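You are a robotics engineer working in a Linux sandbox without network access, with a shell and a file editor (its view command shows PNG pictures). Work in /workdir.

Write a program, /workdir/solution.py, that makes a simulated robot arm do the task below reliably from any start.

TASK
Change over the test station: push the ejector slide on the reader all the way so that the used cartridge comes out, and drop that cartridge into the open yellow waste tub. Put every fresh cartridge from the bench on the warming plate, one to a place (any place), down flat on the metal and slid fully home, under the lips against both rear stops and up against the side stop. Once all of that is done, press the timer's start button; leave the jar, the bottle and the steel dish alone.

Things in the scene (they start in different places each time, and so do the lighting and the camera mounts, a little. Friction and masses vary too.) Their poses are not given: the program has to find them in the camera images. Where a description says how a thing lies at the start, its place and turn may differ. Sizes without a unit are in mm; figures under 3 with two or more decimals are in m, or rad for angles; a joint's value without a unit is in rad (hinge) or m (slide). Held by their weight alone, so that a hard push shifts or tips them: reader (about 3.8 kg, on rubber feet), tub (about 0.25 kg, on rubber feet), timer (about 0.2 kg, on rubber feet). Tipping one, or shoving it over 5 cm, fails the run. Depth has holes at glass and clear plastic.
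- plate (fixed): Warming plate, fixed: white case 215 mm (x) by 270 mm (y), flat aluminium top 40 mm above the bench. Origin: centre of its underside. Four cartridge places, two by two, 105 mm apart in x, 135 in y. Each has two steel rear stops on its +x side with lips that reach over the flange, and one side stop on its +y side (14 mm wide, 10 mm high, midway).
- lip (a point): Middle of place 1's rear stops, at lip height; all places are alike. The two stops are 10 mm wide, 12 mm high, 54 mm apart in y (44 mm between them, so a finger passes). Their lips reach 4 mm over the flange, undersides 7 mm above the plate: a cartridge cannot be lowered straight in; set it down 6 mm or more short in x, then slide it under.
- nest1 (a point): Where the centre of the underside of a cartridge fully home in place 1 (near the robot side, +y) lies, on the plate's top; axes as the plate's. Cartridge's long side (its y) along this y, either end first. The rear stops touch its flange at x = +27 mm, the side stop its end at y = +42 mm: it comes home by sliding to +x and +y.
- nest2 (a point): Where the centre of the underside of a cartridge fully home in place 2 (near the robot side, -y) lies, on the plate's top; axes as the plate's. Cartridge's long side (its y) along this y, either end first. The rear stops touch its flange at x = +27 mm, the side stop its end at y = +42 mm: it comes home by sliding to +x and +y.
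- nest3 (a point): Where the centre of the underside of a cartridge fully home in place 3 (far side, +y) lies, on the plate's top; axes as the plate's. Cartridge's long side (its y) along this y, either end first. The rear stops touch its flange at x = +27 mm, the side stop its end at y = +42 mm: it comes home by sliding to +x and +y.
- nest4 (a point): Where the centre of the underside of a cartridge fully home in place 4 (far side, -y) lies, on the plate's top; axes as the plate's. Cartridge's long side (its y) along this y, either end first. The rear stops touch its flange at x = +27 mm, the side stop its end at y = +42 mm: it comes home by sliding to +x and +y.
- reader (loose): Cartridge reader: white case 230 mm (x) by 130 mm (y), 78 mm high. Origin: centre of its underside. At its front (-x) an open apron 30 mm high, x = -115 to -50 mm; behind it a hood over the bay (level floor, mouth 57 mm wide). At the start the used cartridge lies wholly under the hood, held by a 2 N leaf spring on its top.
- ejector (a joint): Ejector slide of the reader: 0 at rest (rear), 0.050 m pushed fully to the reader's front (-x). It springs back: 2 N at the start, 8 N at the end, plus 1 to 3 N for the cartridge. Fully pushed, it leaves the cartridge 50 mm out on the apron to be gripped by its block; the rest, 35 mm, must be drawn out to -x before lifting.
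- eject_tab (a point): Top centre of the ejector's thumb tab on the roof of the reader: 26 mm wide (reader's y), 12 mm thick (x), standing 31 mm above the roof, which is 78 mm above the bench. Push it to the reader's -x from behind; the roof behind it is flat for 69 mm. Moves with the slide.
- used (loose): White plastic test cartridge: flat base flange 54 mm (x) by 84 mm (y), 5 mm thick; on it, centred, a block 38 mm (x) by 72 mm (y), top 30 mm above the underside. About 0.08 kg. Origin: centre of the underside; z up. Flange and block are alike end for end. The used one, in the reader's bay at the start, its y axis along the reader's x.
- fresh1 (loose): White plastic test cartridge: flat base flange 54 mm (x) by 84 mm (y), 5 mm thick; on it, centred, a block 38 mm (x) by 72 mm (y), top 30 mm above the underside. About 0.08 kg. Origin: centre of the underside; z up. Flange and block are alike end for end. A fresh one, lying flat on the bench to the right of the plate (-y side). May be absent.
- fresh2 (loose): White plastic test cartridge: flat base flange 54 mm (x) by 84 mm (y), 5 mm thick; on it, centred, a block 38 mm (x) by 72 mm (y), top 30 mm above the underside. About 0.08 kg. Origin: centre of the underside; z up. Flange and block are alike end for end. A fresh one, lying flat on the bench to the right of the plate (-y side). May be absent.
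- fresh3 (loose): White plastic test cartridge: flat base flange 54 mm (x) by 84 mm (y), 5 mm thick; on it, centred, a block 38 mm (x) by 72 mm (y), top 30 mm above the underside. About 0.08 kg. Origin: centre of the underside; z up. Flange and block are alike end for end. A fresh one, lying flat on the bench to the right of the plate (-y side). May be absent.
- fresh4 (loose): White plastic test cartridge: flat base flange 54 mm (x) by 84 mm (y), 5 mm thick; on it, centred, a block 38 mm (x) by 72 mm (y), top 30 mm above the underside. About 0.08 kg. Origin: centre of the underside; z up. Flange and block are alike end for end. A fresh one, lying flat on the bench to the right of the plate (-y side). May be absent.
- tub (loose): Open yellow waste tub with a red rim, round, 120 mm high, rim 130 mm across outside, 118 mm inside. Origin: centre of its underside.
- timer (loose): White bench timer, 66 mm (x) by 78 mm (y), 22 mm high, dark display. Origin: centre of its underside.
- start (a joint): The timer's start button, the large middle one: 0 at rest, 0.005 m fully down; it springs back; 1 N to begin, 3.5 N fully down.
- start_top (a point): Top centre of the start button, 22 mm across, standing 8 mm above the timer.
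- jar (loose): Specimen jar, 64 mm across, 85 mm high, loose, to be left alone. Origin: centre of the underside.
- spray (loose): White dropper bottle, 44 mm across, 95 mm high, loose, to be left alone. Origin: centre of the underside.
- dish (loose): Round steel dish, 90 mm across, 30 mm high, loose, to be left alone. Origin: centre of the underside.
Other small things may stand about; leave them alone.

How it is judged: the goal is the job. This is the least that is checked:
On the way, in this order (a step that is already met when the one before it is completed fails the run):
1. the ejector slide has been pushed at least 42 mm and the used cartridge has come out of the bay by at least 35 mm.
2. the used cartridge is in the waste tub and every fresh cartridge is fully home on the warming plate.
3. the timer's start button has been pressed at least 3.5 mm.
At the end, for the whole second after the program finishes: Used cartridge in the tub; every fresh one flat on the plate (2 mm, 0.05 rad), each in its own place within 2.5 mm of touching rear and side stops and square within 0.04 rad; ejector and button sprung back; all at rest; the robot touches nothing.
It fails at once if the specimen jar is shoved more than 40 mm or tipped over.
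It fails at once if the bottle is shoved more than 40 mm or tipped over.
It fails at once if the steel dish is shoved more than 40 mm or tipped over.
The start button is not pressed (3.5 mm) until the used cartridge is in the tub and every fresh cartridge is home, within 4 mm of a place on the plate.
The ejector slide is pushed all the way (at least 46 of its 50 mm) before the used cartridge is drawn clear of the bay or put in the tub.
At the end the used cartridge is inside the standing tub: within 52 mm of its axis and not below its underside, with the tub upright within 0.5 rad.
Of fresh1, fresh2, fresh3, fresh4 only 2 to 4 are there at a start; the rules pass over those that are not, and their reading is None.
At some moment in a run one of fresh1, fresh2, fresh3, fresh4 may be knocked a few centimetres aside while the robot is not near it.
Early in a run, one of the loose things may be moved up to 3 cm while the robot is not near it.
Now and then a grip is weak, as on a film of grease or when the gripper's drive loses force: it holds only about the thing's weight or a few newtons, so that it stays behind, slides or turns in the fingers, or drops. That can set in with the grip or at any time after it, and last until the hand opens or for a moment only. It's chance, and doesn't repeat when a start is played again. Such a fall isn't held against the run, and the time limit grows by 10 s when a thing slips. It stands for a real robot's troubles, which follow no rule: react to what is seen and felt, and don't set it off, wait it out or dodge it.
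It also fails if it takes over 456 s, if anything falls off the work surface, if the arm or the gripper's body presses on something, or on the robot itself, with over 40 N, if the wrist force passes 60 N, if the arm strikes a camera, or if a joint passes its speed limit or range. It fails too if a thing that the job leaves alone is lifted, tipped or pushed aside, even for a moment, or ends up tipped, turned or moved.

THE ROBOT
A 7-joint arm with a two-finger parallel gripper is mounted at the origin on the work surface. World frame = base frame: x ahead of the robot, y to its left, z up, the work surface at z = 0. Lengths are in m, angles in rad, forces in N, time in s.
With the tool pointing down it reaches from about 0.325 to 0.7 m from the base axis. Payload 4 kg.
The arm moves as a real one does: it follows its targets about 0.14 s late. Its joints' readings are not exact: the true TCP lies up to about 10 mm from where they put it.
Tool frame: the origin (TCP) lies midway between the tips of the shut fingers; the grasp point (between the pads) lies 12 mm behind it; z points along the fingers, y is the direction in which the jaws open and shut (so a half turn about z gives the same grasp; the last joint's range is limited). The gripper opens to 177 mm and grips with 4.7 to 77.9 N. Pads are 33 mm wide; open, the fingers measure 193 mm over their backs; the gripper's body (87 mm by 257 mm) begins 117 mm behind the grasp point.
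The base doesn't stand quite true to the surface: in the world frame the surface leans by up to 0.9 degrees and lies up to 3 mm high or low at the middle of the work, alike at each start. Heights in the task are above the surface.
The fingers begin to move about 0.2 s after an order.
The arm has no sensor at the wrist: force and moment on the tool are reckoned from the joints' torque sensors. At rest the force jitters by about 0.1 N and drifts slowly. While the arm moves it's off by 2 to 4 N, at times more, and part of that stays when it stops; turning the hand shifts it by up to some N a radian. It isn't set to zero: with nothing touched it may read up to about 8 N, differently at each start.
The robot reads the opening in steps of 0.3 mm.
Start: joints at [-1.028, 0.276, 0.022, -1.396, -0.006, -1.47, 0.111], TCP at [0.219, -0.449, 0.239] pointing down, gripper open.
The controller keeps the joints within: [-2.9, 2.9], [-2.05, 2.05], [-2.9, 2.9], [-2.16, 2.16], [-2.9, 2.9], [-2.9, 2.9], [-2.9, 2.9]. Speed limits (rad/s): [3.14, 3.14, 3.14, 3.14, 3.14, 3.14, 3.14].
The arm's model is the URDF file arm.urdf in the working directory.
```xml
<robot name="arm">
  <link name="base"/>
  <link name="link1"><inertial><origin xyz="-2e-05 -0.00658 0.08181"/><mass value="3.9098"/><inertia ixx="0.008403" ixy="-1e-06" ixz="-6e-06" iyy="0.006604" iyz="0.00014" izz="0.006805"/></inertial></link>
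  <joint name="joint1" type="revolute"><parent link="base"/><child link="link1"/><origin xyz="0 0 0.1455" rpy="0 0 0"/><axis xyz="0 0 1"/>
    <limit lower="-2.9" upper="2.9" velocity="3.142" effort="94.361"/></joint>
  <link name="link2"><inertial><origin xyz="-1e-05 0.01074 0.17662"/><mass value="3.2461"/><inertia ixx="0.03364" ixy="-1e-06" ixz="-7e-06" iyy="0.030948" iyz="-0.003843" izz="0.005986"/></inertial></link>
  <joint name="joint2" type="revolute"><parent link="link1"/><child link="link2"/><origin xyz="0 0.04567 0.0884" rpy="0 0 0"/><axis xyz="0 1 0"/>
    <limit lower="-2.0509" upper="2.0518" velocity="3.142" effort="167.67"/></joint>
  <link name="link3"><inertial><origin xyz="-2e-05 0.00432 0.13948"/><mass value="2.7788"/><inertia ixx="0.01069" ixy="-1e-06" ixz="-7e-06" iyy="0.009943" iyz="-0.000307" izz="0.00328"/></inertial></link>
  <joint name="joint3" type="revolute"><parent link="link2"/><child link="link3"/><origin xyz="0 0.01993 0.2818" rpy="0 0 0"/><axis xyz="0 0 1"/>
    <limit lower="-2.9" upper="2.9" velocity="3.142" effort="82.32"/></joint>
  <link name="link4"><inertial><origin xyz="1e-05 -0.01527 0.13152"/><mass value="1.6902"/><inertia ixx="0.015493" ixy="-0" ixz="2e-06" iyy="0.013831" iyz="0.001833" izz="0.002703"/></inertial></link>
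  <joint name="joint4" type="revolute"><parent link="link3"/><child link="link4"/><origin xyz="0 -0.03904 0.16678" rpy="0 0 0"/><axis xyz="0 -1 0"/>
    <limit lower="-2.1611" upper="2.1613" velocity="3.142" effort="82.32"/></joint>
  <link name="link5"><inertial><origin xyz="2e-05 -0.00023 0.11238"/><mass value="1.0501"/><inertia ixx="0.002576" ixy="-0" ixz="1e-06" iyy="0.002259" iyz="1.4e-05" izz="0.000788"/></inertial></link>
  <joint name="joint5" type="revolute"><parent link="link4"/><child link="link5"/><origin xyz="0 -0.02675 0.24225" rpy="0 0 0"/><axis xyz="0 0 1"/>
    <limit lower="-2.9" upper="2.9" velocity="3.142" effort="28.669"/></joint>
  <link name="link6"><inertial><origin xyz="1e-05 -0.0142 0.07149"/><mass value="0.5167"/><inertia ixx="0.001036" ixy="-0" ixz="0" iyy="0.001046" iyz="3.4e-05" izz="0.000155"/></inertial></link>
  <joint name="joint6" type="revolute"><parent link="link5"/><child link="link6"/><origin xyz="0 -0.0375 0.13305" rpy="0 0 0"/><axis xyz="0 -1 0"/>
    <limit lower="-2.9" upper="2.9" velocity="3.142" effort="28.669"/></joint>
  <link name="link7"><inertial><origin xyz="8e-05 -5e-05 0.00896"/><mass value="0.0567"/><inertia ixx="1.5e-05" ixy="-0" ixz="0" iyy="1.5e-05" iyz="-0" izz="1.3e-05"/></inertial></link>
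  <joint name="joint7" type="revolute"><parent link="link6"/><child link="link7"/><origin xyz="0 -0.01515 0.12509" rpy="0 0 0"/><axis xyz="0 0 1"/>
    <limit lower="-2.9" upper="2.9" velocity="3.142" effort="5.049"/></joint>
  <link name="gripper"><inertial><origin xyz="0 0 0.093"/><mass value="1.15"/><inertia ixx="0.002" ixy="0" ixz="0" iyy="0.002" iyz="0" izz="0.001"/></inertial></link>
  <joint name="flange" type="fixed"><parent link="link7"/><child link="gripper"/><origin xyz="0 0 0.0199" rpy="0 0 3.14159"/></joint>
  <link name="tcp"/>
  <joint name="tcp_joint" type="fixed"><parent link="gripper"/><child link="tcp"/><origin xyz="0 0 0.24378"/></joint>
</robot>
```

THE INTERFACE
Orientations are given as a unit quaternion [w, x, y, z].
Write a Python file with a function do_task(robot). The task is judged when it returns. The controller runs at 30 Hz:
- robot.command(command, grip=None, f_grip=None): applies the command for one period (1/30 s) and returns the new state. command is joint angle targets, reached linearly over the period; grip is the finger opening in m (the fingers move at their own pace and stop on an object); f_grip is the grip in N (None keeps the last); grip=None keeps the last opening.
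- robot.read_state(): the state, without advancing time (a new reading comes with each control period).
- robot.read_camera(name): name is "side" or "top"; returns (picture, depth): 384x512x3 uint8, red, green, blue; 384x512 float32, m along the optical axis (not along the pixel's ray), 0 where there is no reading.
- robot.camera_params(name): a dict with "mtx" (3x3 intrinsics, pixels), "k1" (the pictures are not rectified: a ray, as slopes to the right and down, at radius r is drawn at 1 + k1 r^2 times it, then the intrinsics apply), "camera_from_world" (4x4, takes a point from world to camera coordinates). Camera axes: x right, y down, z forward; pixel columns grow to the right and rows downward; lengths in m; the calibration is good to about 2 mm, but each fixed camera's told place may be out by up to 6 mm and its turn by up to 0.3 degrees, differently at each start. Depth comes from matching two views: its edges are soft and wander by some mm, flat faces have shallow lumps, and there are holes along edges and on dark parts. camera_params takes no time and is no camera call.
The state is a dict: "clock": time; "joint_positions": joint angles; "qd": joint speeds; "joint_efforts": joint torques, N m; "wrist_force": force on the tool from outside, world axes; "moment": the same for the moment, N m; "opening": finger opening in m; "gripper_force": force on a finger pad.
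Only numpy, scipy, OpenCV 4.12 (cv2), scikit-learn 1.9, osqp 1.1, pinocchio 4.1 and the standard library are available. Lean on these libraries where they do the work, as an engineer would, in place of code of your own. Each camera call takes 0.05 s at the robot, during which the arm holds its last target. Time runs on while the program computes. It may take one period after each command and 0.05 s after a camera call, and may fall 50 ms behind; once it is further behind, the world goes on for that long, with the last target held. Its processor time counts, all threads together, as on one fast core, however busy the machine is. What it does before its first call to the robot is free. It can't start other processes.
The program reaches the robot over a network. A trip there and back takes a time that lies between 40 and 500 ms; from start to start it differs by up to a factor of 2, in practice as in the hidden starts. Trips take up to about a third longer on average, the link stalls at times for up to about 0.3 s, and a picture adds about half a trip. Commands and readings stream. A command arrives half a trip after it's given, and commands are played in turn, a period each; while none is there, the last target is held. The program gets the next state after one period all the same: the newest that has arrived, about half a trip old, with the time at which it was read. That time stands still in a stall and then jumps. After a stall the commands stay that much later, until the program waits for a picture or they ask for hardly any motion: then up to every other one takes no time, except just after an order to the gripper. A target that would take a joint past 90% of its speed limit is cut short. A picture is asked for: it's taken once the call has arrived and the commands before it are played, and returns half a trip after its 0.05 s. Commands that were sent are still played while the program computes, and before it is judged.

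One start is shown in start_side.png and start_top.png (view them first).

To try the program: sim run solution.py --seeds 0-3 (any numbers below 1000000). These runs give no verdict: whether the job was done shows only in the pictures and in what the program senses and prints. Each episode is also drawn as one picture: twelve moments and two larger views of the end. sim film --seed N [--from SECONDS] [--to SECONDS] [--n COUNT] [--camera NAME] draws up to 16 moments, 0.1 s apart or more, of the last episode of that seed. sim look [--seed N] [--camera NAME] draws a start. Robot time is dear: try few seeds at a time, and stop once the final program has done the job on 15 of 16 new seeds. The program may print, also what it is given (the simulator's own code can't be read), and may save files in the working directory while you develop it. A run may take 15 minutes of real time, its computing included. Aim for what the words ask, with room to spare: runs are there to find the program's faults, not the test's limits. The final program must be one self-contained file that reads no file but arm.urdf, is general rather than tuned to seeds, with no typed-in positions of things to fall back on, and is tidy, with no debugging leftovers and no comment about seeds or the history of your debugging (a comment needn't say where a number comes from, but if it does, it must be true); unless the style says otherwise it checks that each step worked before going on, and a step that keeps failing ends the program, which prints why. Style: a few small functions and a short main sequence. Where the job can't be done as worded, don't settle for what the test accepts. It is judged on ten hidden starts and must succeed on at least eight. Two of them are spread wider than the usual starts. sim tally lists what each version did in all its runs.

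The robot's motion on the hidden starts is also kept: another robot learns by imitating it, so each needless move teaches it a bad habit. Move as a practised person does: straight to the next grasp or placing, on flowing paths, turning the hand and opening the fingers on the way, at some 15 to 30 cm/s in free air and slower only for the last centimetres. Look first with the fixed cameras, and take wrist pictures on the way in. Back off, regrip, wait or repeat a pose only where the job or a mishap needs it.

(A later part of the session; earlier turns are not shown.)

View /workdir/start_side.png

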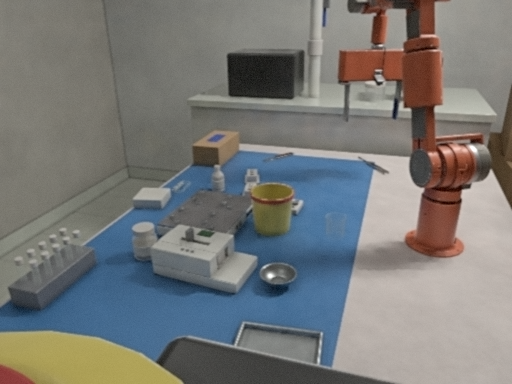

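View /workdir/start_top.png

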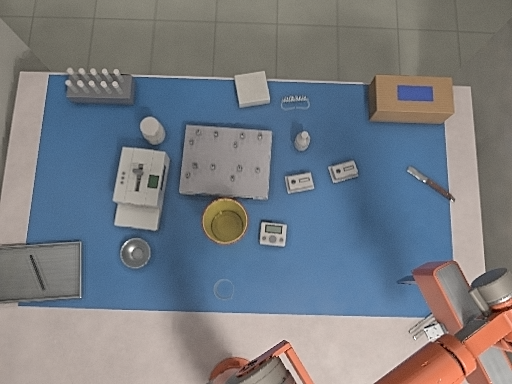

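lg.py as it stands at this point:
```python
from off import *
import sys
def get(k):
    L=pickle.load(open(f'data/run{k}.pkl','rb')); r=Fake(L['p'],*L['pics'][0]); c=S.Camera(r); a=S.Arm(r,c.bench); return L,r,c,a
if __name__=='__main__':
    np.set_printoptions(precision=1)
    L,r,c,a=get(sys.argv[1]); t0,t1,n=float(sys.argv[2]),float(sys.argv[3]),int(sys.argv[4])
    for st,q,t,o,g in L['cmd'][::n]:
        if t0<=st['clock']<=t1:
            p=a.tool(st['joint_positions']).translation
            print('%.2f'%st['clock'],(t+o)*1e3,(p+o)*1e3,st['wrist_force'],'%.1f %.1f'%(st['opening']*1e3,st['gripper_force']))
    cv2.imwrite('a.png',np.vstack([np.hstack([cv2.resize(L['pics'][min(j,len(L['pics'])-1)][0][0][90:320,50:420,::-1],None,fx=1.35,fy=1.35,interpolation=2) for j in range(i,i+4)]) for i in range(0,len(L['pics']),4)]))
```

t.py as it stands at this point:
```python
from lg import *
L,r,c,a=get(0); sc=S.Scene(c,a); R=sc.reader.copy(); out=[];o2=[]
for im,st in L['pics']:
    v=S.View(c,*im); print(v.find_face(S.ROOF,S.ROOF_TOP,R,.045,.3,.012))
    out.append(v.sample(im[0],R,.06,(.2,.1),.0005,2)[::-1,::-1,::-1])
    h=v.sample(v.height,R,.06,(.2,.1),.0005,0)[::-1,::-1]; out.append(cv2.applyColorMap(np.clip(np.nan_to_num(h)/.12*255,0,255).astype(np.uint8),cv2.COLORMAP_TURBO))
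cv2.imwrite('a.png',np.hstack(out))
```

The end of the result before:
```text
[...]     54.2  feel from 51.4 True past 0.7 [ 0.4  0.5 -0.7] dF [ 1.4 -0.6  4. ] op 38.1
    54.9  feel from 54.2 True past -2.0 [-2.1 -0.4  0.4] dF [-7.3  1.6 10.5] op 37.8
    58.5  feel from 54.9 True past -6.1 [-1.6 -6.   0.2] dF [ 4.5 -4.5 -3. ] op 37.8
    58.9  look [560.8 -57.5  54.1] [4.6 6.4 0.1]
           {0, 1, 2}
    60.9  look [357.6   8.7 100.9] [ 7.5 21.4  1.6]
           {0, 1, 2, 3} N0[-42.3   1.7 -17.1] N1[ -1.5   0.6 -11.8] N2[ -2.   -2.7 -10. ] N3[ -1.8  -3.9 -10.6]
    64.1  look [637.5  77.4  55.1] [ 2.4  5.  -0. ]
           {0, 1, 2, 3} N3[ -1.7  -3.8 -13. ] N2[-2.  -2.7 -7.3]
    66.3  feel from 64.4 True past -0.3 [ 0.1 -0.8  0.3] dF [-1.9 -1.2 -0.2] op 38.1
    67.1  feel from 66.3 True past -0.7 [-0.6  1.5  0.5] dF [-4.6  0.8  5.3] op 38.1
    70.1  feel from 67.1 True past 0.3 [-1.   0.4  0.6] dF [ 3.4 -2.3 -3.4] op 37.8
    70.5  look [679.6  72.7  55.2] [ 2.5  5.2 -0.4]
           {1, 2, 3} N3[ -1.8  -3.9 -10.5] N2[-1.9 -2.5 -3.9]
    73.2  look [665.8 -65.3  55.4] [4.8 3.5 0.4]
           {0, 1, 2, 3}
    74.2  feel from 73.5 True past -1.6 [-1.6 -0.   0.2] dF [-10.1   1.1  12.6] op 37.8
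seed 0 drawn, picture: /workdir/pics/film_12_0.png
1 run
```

```bash
cd /workdir; python lg.py 1 4.5 12.5 4; echo; python lg.py 1 53 59 3;echo;  python lg.py 1 74 78 10;  python lg.py 1 200 201 10
```

View /workdir/a.png

```text
4.58 [625.8 310.1 131.9] [628.9 311.4 133.5] [-2.1  1.7 -5.5] 0.5 0.0
4.69 [624.4 308.5 118.9] [628.8 311.8 133.4] [-2.4  2.  -5.2] 0.5 0.0
4.83 [622.8 308.5 101.3] [628.7 312.3 132.2] [-1.5  2.3 -4.5] 0.5 0.0
4.94 [615.1 308.6  96.2] [626.3 309.8 126.3] [-2.7  2.5 -5.5] 0.5 0.0
5.10 [604.9 308.7  95.3] [625.1 309.1 112.1] [-2.7  1.9 -4.7] 0.5 0.0
5.23 [596.9 308.8  94.5] [620.2 308.7  98.7] [-0.7  2.2 -5.9] 0.5 0.0
5.38 [588.9 308.9  93.7] [611.  308.5  94.2] [ 2.2  2.5 -5.5] 0.5 2.0
5.47 [581. 309.  93.] [605.9 308.4  94.2] [ 2.8  2.9 -6. ] 0.5 2.4
5.64 [573.  309.   92.2] [595.8 308.3  94.2] [ 3.9  3.  -6.3] 0.5 3.0
5.77 [565.  309.1  91.5] [589.2 308.3  94.2] [ 4.4  3.6 -4.7] 0.5 3.3
5.88 [559.2 309.2  90.9] [583.  308.3  94.2] [ 6.5  2.5 -3.4] 0.5 3.7
6.00 [556.3 309.2  90.6] [576.8 308.4  94.1] [ 7.   4.  -2.9] 0.5 4.1
6.17 [554.4 309.2  90.4] [567.8 308.4  94.1] [ 7.5  3.3 -0.9] 0.5 4.5
6.30 [554.4 309.2  90.4] [564.5 308.4  94.1] [ 7.6  3.8 -0.7] 0.5 4.6
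6.43 [554.4 309.2  90.4] [563.4 308.3  94.2] [10.6  4.5 -1.6] 0.5 5.9
7.02 [558.  308.3  90.6] [561.4 311.1  94. ] [10.3  7.6 -9.3] 8.6 5.9
7.13 [558.  308.3  90.6] [559.5 315.8  94.2] [ 5.   9.9 -4.7] 30.2 3.6
7.28 [555.3 308.4  90.9] [555.7 313.   93.7] [-1.7  2.4 -7. ] 57.0 0.0
7.40 [539.5 309.5  92.7] [556.6 310.3  92.5] [-1.6  1.3 -5.1] 61.7 0.0
7.54 [511.2 311.4  95.8] [557.  307.7  91.5] [ 0.1  2.9 -3.4] 62.0 0.0
7.68 [488.3 313.   91.4] [542.1 307.7  89.6] [-0.7  1.9 -5.4] 62.0 0.0
7.79 [477.9 313.7  76.8] [521.3 309.6  92.3] [-1.7  1.8 -5.4] 62.0 0.0
7.94 [476.3 313.8  63.1] [493.  313.7  92.1] [-3.1  1.3 -4.8] 62.0 0.0
8.08 [476.3 313.8  58.7] [478.8 314.2  80.6] [-2.   2.8 -4.6] 62.0 0.0
8.22 [476.3 313.8  56.5] [475.4 314.7  68.3] [-2.7  2.3 -4.9] 62.0 0.0
8.33 [476.3 313.8  54.3] [475.5 314.2  61.3] [-2.2  0.9 -4. ] 62.0 0.0
8.47 [476.3 313.8  52.4] [476.5 313.4  58.3] [-1.4  1.6 -5. ] 62.0 0.0
8.61 [476.3 313.8  50.3] [476.7 313.2  55.9] [-1.8  1.6 -5.5] 62.0 0.0
8.69 [476.3 313.8  48.4] [476.6 313.2  54.5] [-2.3  1.8 -5.1] 62.0 0.0
8.86 [476.3 313.8  46.3] [476.8 312.9  51.9] [-1.7  2.1 -4.5] 62.0 0.0
9.00 [476.3 313.8  45. ] [476.7 312.8  49.7] [-2.6  1.1 -4.6] 62.0 0.0
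9.53 [476.7 312.9  46. ] [476.6 312.   46.1] [-4.9 -2.9 -2.4] 51.2 2.7
9.65 [476.7 312.9  46. ] [478.7 305.4  46. ] [-1.2 -4.4 -6. ] 37.8 20.0
9.76 [471.4 313.   46. ] [478.7 305.3  46. ] [-2.3 -4.1 -4.6] 37.8 20.0
9.93 [452.8 313.4  46. ] [478.7 305.3  46. ] [-1.3 -5.8 -3.4] 37.8 20.0
10.05 [437.3 313.7  46. ] [478.5 305.4  45.9] [ 2.6 -6.1  4.3] 37.8 20.0
10.16 [431.6 313.8  51.1] [469.6 306.3  45.8] [ 2.9 -3.6  2.8] 37.8 20.0
10.31 [429.4 313.9  70.9] [448.3 310.8  45.7] [-0.2  0.2  3.5] 37.8 20.0
10.45 [429.1 313.9 104.4] [433.6 317.1  46.1] [-1.5  3.4 -6.6] 37.8 20.0
10.56 [429.1 313.9 139.1] [428.4 317.8  53.2] [-1.   3.  -7.4] 37.8 20.0
10.72 [428.4 308.3 164.4] [426.  313.7  83.6] [-2.1  2.  -5.8] 37.8 20.0
10.85 [426.3 292.7 177.1] [427.4 314.2 119.7] [-1.7  3.2 -6.1] 37.8 20.0
10.98 [423.4 271.3 180. ] [427.7 313.9 149.7] [-1.1  2.3 -6.2] 37.8 20.0
11.12 [420.8 251.4 180. ] [425.4 304.4 168.1] [-1.9  3.  -7. ] 37.8 20.0
11.23 [418.1 231.6 180. ] [426.  288.1 177.1] [-0.6  3.3 -5.6] 37.8 20.0
11.38 [415.3 210.1 180. ] [422.7 263.6 178.8] [ 0.5  3.5 -5.8] 37.8 20.0
11.52 [411.8 183.6 180. ] [419.6 242.5 179.1] [ 1.6  3.3 -5.9] 37.8 20.0
11.62 [408.5 159.1 174.4] [417.  226.7 179.2] [ 1.1  3.8 -6.5] 37.8 20.0
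11.79 [407.  148.2 160.5] [413.3 199.4 179.3] [ 2.6  4.3 -6.5] 37.8 20.0
11.90 [406.9 147.2 144.5] [410.7 176.6 177.7] [ 4.1  2.6 -6. ] 37.8 20.0
12.06 [406.9 147.2 138.9] [407.2 152.9 166. ] [ 3.5  2.6 -6. ] 37.8 20.0
12.13 [406.9 147.2 138. ] [406.5 150.  157.6] [ 2.4  2.4 -6.4] 37.8 20.0

53.01 [ 538.  -101.7  100. ] [ 512.3 -196.4  100.5] [ 1.7  2.9 -6.7] 38.1 20.0
53.12 [544.  -80.9  98.1] [ 520.6 -167.2  100.5] [ 3.1  1.8 -5.6] 38.1 20.0
53.23 [548.1 -66.8  90.4] [ 529.6 -135.7  100.5] [ 4.1  3.5 -7. ] 38.1 20.0
53.33 [550.2 -59.7  77.9] [ 535.6 -111.9  100.4] [ 3.3  2.7 -6.5] 38.1 20.0
53.38 [550.6 -58.2  64.8] [538.1 -99.9 100.3] [ 3.6  2.6 -6.3] 38.1 20.0
53.50 [550.6 -58.2  56.9] [544.6 -74.8  97.7] [ 4.2  3.  -6.2] 38.1 20.0
53.61 [550.6 -58.2  54.7] [551.3 -62.6  89.1] [ 4.5  3.8 -5. ] 38.1 20.0
53.73 [550.6 -58.2  54.2] [551.4 -58.2  72.4] [ 2.2  2.9 -7.2] 38.1 20.0
53.79 [550.6 -58.2  53.6] [550.9 -58.2  64.4] [ 3.4  2.2 -6.4] 38.1 20.0
53.92 [550.6 -58.2  53.1] [550.5 -57.9  56. ] [ 4.   1.7 -6.3] 38.1 20.0
54.01 [550.6 -58.2  52.6] [550.9 -57.7  55.1] [ 3.8  2.  -6.4] 38.1 20.0
54.12 [550.6 -58.2  52.1] [550.9 -57.7  54.3] [ 3.8  2.7 -2. ] 38.1 20.0
54.22 [550.6 -58.2  51.8] [551.  -57.7  54.3] [ 3.6  2.5 -0.5] 38.1 20.0
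54.33 [555.9 -58.7  53.8] [550.9 -57.8  54.2] [3.1 3.5 3.4] 38.1 20.0
54.42 [562.6 -59.4  53.8] [550.9 -57.8  54.2] [3.1 3.8 5.4] 38.1 20.0
54.53 [564.2 -59.5  53.8] [550.9 -57.8  54.2] [1.7 4.4 8.8] 38.1 20.0
54.63 [565.  -59.6  53.8] [552.6 -58.4  54. ] [0.4 3.  7. ] 37.8 20.0
54.70 [565.9 -59.7  53.8] [557.  -59.2  54.1] [1.4 2.6 4.8] 37.8 20.0
54.83 [566.5 -59.8  53.8] [560.4 -59.7  54.1] [-3.   3.7  9. ] 37.8 20.0
54.92 [561.6 -58.4  53.8] [560.5 -59.7  54.2] [-5.1  4.9 10. ] 37.8 20.0
55.01 [562.2 -52.2  53.8] [560.5 -59.7  54.2] [-6.5  4.7 10.7] 37.8 20.0
55.08 [562.4 -50.2  53.8] [560.5 -59.7  54.2] [-7.1  5.  11.3] 37.8 20.0
55.20 [562.5 -49.4  53.8] [560.6 -59.7  54.2] [-6.9  4.7 11.8] 37.8 20.0
55.29 [562.6 -48.5  53.8] [560.5 -59.6  54.1] [-1.6  3.5  8.9] 37.8 20.0
55.39 [562.6 -47.7  53.8] [560.5 -59.3  54. ] [0.1 1.7 6.9] 37.8 20.0
55.51 [562.7 -47.3  53.8] [560.5 -59.3  54. ] [1.1 1.4 6.6] 37.8 20.0
55.62 [562.7 -47.3  53.8] [560.5 -59.3  54. ] [1.6 0.9 6.1] 37.8 20.0
55.73 [562.7 -47.3  53.8] [560.5 -59.1  53.9] [1.5 0.1 6.4] 37.8 20.0
55.82 [562.7 -47.3  53.8] [560.5 -58.7  53.9] [0.9 0.1 6.3] 37.8 20.0
55.93 [562.7 -47.3  53.8] [560.6 -58.5  53.9] [1.1 0.2 5.5] 37.8 20.0
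55.99 [562.7 -47.3  53.8] [560.6 -58.4  53.9] [1.3 0.1 5.8] 37.8 20.0
56.12 [562.7 -47.3  53.8] [560.6 -58.2  53.9] [ 1.3 -0.   5.4] 37.8 20.0
56.18 [562.7 -47.3  53.8] [560.6 -58.2  53.9] [ 1.2 -0.2  5.2] 37.8 20.0
56.33 [562.7 -47.3  53.8] [560.6 -58.2  54. ] [ 1.2 -0.4  5.2] 37.8 20.0
56.42 [562.7 -47.3  53.8] [560.6 -58.2  53.9] [ 1.3 -0.2  5.4] 37.8 20.0
56.52 [562.7 -47.3  53.8] [560.6 -58.   53.9] [ 1.6 -0.3  5.6] 37.8 20.0
56.59 [562.7 -47.3  53.8] [560.6 -58.   53.9] [ 1.6 -0.2  6. ] 37.8 20.0
56.69 [562.7 -47.3  53.8] [560.6 -57.9  53.9] [ 1.3 -0.2  5.9] 37.8 20.0
56.80 [562.7 -47.3  53.8] [560.6 -57.8  53.9] [ 1.1 -0.1  6. ] 37.8 20.0
56.92 [562.7 -47.3  53.8] [560.7 -57.7  53.9] [ 1.1 -0.3  6.2] 37.8 20.0
57.02 [562.7 -47.3  53.8] [560.7 -57.7  53.9] [ 1.  -0.3  6.3] 37.8 20.0
57.12 [562.7 -47.3  53.8] [560.7 -57.7  53.9] [ 1.  -0.3  6.3] 37.8 20.0
57.23 [562.7 -47.3  53.8] [560.7 -57.7  53.9] [ 1.2 -0.4  6.3] 37.8 20.0
57.31 [562.7 -47.3  53.8] [560.7 -57.6  53.9] [ 0.8 -0.4  6.3] 37.8 20.0
57.43 [562.7 -47.3  53.8] [560.7 -57.5  53.9] [1.1 0.1 6.3] 37.8 20.0
57.53 [562.7 -47.3  53.8] [560.7 -57.5  53.9] [ 1.2 -0.   6.4] 37.8 20.0
57.62 [562.7 -47.3  53.8] [560.7 -57.4  53.9] [ 1.1 -0.4  6.1] 37.8 20.0
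57.73 [562.7 -47.3  53.8] [560.7 -57.4  53.9] [ 1.1 -0.3  6.1] 37.8 20.0
57.82 [562.7 -47.3  53.8] [560.7 -57.4  53.9] [ 1.2 -0.3  6.2] 37.8 20.0
57.92 [562.7 -47.3  53.8] [560.7 -57.4  53.9] [ 1.1 -0.3  6.1] 37.8 20.0
58.02 [562.7 -47.3  53.8] [560.7 -57.4  53.9] [ 1.1 -0.3  6.2] 37.8 20.0
58.12 [562.7 -47.3  53.8] [560.7 -57.4  53.9] [ 1.2 -0.1  6.3] 37.8 20.0
58.23 [562.7 -47.3  53.8] [560.7 -57.4  53.9] [ 0.8 -0.3  6.3] 37.8 20.0
58.32 [562.7 -47.3  53.8] [560.7 -57.4  53.9] [ 0.8 -0.4  6.3] 37.8 20.0
58.42 [562.7 -47.3  53.8] [560.7 -57.3  53.9] [ 0.8 -0.2  6.3] 37.8 20.0
58.49 [561.8 -56.4  53.8] [560.7 -57.3  53.9] [ 0.8 -0.2  6.4] 37.8 20.0

74.09 [671.4 -65.8  55.3] [665.8 -65.4  55.5] [-6.7  3.1  8.2] 37.8 20.0
74.38 [667.5 -59.5  55.3] [665.9 -65.5  55.5] [-9.   3.   9.6] 37.8 20.0
74.71 [667.6 -57.5  55.3] [665.8 -65.4  55.4] [-2.3 -0.   9.9] 37.8 20.0
75.07 [667.6 -57.5  55.3] [665.7 -65.4  55.3] [-1.9  0.5  8.3] 37.8 20.0
75.43 [667.6 -57.5  55.3] [665.7 -65.4  55.3] [-2.   0.9  8.4] 37.8 20.0
75.76 [667.6 -57.5  55.3] [665.7 -65.4  55.3] [-1.5  0.8  8.4] 37.8 20.0
76.09 [667.6 -57.5  55.3] [665.7 -65.4  55.3] [-1.7  0.9  8.1] 37.8 20.0
76.42 [667.6 -57.5  55.3] [665.7 -65.4  55.3] [-1.7  1.   8.4] 37.8 20.0
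76.76 [667.6 -57.5  55.3] [665.7 -65.4  55.3] [-2.1  0.9  8.3] 37.8 20.0
77.08 [667.6 -57.5  55.3] [665.7 -65.4  55.3] [-2.3  1.   8.3] 37.8 20.0
77.42 [667.6 -57.5  55.3] [665.7 -65.4  55.3] [-1.9  0.8  8. ] 37.8 20.0
77.74 [667.6 -57.5  55.3] [665.7 -65.4  55.3] [-1.7  0.7  7.9] 37.8 20.0
200.07 [667.6 -57.5  55.3] [665.7 -65.4  55.3] [-0.9  0.9  7.1] 37.8 20.0
200.43 [667.6 -57.5  55.3] [665.7 -65.4  55.3] [-0.9  0.8  7.2] 37.8 20.0
200.76 [667.6 -57.5  55.3] [665.7 -65.4  55.3] [-1.   0.9  7.3] 37.8 20.0
```

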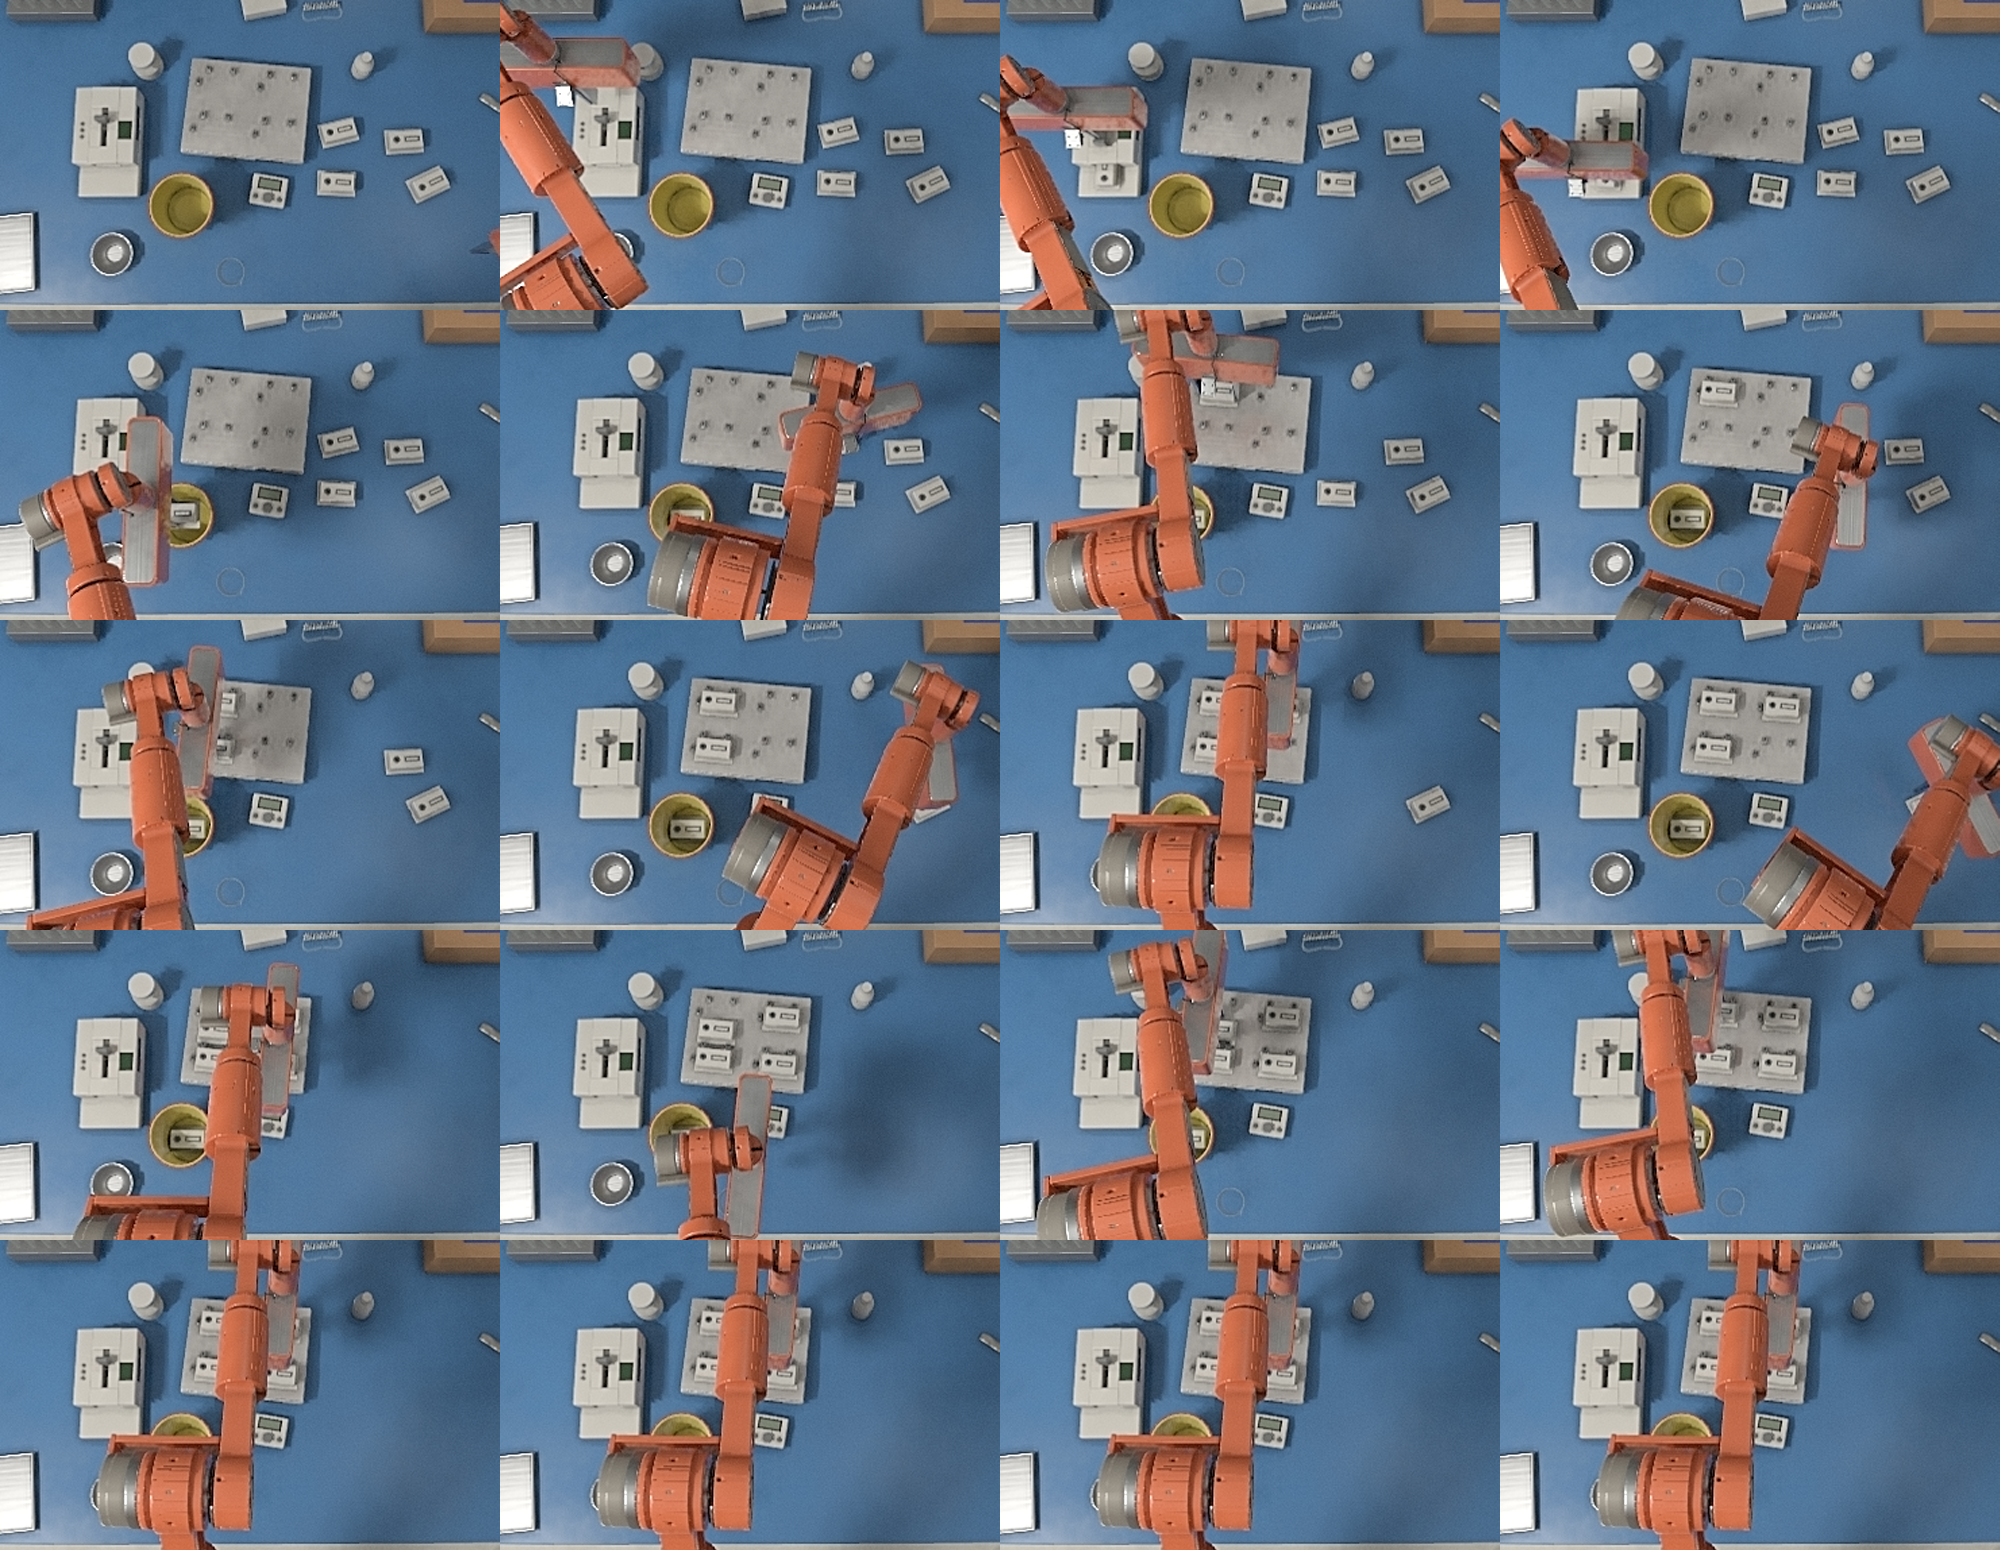

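```bash
cd /workdir; cat > t.py <<'E'
from lg import *
import pinocchio as pin
np.set_printoptions(precision=2)
L,r,c,a=get(1)
for t in (6.43,9.8,22.8,34.8,46,55.2,58,69.5,76,200):
    C=[x for x in L['cmd'] if t-.1<x[0]['clock']<t+.05]
    st,q=C[-1][:2]; qm=st['joint_positions']
    J=pin.computeFrameJacobian(a.model,a.data,qm,a.frame,pin.LOCAL_WORLD_ALIGNED)
    ef=np.mean([x[0]['joint_efforts'] for x in C],0)-pin.computeGeneralizedGravity(a.model,a.data,qm)
    print(t,'dq',(q-qm)*1e3,'tau',ef,'dx',J@(q-qm)*1e3,st['wrist_force'],st['moment'])
print(np.diff([x[0]['clock'] for x in L['cmd'][100:130]]))
for im,st in L['pics']:
    T=a.tool(st['joint_positions']); y=np.arctan2(*T.rotation[1::-1,1]);o=S.View(c,*im).find_hand(T.act(-S.PANEL_HEIGHT*S.UP),y); print(T.translation,round(y,2),None if o is None else o*1e3, st['joint_positions'][[2,6]])
E
python t.py
```

```text
6.43 dq [ 8.52  2.23 -8.06 -5.87 14.22 -7.77  0.83] tau [ 2.84 -7.14 -1.79 -7.06  2.01 -2.6   0.24] dx [-8.99  0.98 -3.92 -1.79 18.34 -3.02] [10.77  4.8  -1.58] [ 0.81 -2.74  0.07]
9.8 dq [ 24.73 -22.78  -1.16 -37.3   11.7   19.91  24.43] tau [ 0.64  3.42  3.57  2.43  0.93  2.5  -0.18] dx [-17.18   8.3    0.02  11.38   1.68  -6.39] [-1.56 -5.42 -3.76] [-1.65  0.39 -0.06]
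22.8 dq [5.79 1.94 4.84 3.08 6.5  4.26 2.16] tau [ 2.11  8.09 -1.76  3.1   0.4   1.56  0.19] dx [ 1.81  9.75 -0.97 10.48 -3.66  5.26] [-2.36  0.01  0.94] [-0.28  0.41  0.14]
34.8 dq [ 5.05  2.75  0.21  3.35  3.62  2.45 -0.78] tau [ 1.9   9.6  -2.    1.11  0.78 -0.62 -0.01] dx [ 1.53  4.73 -0.63  3.94 -2.23  4.37] [0.11 0.08 5.52] [0.13 0.19 0.16]
46 dq [ 5.31 -1.51  2.67 -2.16  7.49  5.44 -1.42] tau [ 2.43 -0.85 -1.4  -4.19  1.03  0.74 -0.09] dx [ 1.9   7.85 -0.38  8.79 -5.02  6.36] [ 0.81 -0.72  6.49] [0.06 0.   0.12]
55.2 dq [ 18.23  -5.73   1.88 -10.35  -0.3   14.22  15.96] tau [-1.68  3.66  0.36 -0.71 -1.79  2.27  0.29] dx [ 2.13 11.05 -0.34  0.38 -9.56  3.96] [-3.77  3.9  11.23] [0.9  1.1  0.16]
58 dq [ 5.41 -2.87  8.94 -2.79  5.85  4.85  4.36] tau [-0.43 -3.49  2.11 -5.39 -0.34  0.56  0.34] dx [ 2.07 10.08 -0.17  9.6  -5.11  6.01] [ 1.09 -0.27  6.18] [ 0.13 -0.11  0.14]
69.5 dq [ 1.82  2.04  0.32  3.1   5.86  2.17 -2.2 ] tau [ 2.26  9.17 -2.06  1.34  0.76 -0.12 -0.04] dx [ 1.38  3.9  -0.58  6.31 -2.13  2.56] [ 3.05 -0.08  1.6 ] [ 0.12 -0.22  0.14]
76 dq [ 4.45 -2.74  4.91 -3.05  5.55  5.76  1.38] tau [ 0.79 -2.71  1.1  -4.94 -0.71  1.65  0.3 ] dx [ 1.96  7.92  0.03  8.48 -5.67  4.94] [-1.55  0.82  8.27] [0.38 0.64 0.18]
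200 dq [ 3.6  -2.86  5.62 -3.04  5.88  5.66  0.82] tau [-0.94 -3.7   1.82 -4.98 -0.83  1.52  0.41] dx [ 1.96  7.91  0.03  9.28 -5.71  5.08] [-1.01  0.85  7.02] [0.38 0.56 0.21]
[0.03 0.04 0.03 0.04 0.03 0.01 0.03 0.03 0.04 0.46 0.03 0.05 0.03 0.03 0.03 0.03 0.03 0.03 0.04 0.03 0.03 0.03 0.02 0.02 0.03 0.06 0.03 0.03 0.03]
[ 0.22 -0.45  0.24] -2.68 [ 9.85  4.07 -0.55] [0.03 0.11]
[0.62 0.31 0.13] -1.58 [4.07 3.65 0.26] [0.24 0.63]
[0.56 0.3  0.09] -1.58 [ 1.84  2.46 -0.24] [0.04 0.61]
[0.47 0.31 0.05] -1.59 [2.86 1.68 1.12] [-0.01  0.7 ]
[0.4  0.15 0.14] 3.14 [3.45 3.55 2.14] [-0.19  2.  ]
[ 0.57 -0.19  0.01] -1.34 [ 5.23  8.03 -0.65] [ 0.02 -0.46]
[0.68 0.06 0.05] -1.67 [ 5.81  8.27 -0.11] [-0.    0.27]
[ 0.46 -0.19  0.02] 3.07 [6.18 6.13 0.21] [-0.12  1.28]
[0.57 0.08 0.06] 3.04 [ 2.41  5.14 -0.31] [0.   1.89]
[ 0.55 -0.34  0.02] -3.1 None [0.   1.04]
[ 0.66 -0.07  0.05] 3.04 [ 4.7   6.97 -0.34] [-0.    1.64]
[ 0.45 -0.39  0.02] -2.71 [ 7.55  6.26 -0.53] [0.  0.5]
[ 0.56 -0.06  0.05] 3.04 [4.65 6.44 0.11] [-0.    1.65]
[ 0.35 -0.01  0.1 ] 3.05 [ 7.54 21.38  1.56] [-0.03  1.78]
[0.63 0.07 0.06] 3.03 [ 2.37  4.95 -0.01] [0.04 1.9 ]
[0.68 0.07 0.06] 3.04 [ 2.49  5.24 -0.41] [0.   1.85]
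[ 0.66 -0.07  0.06] 3.04 [4.76 3.55 0.42] [-0.01  1.64]
```

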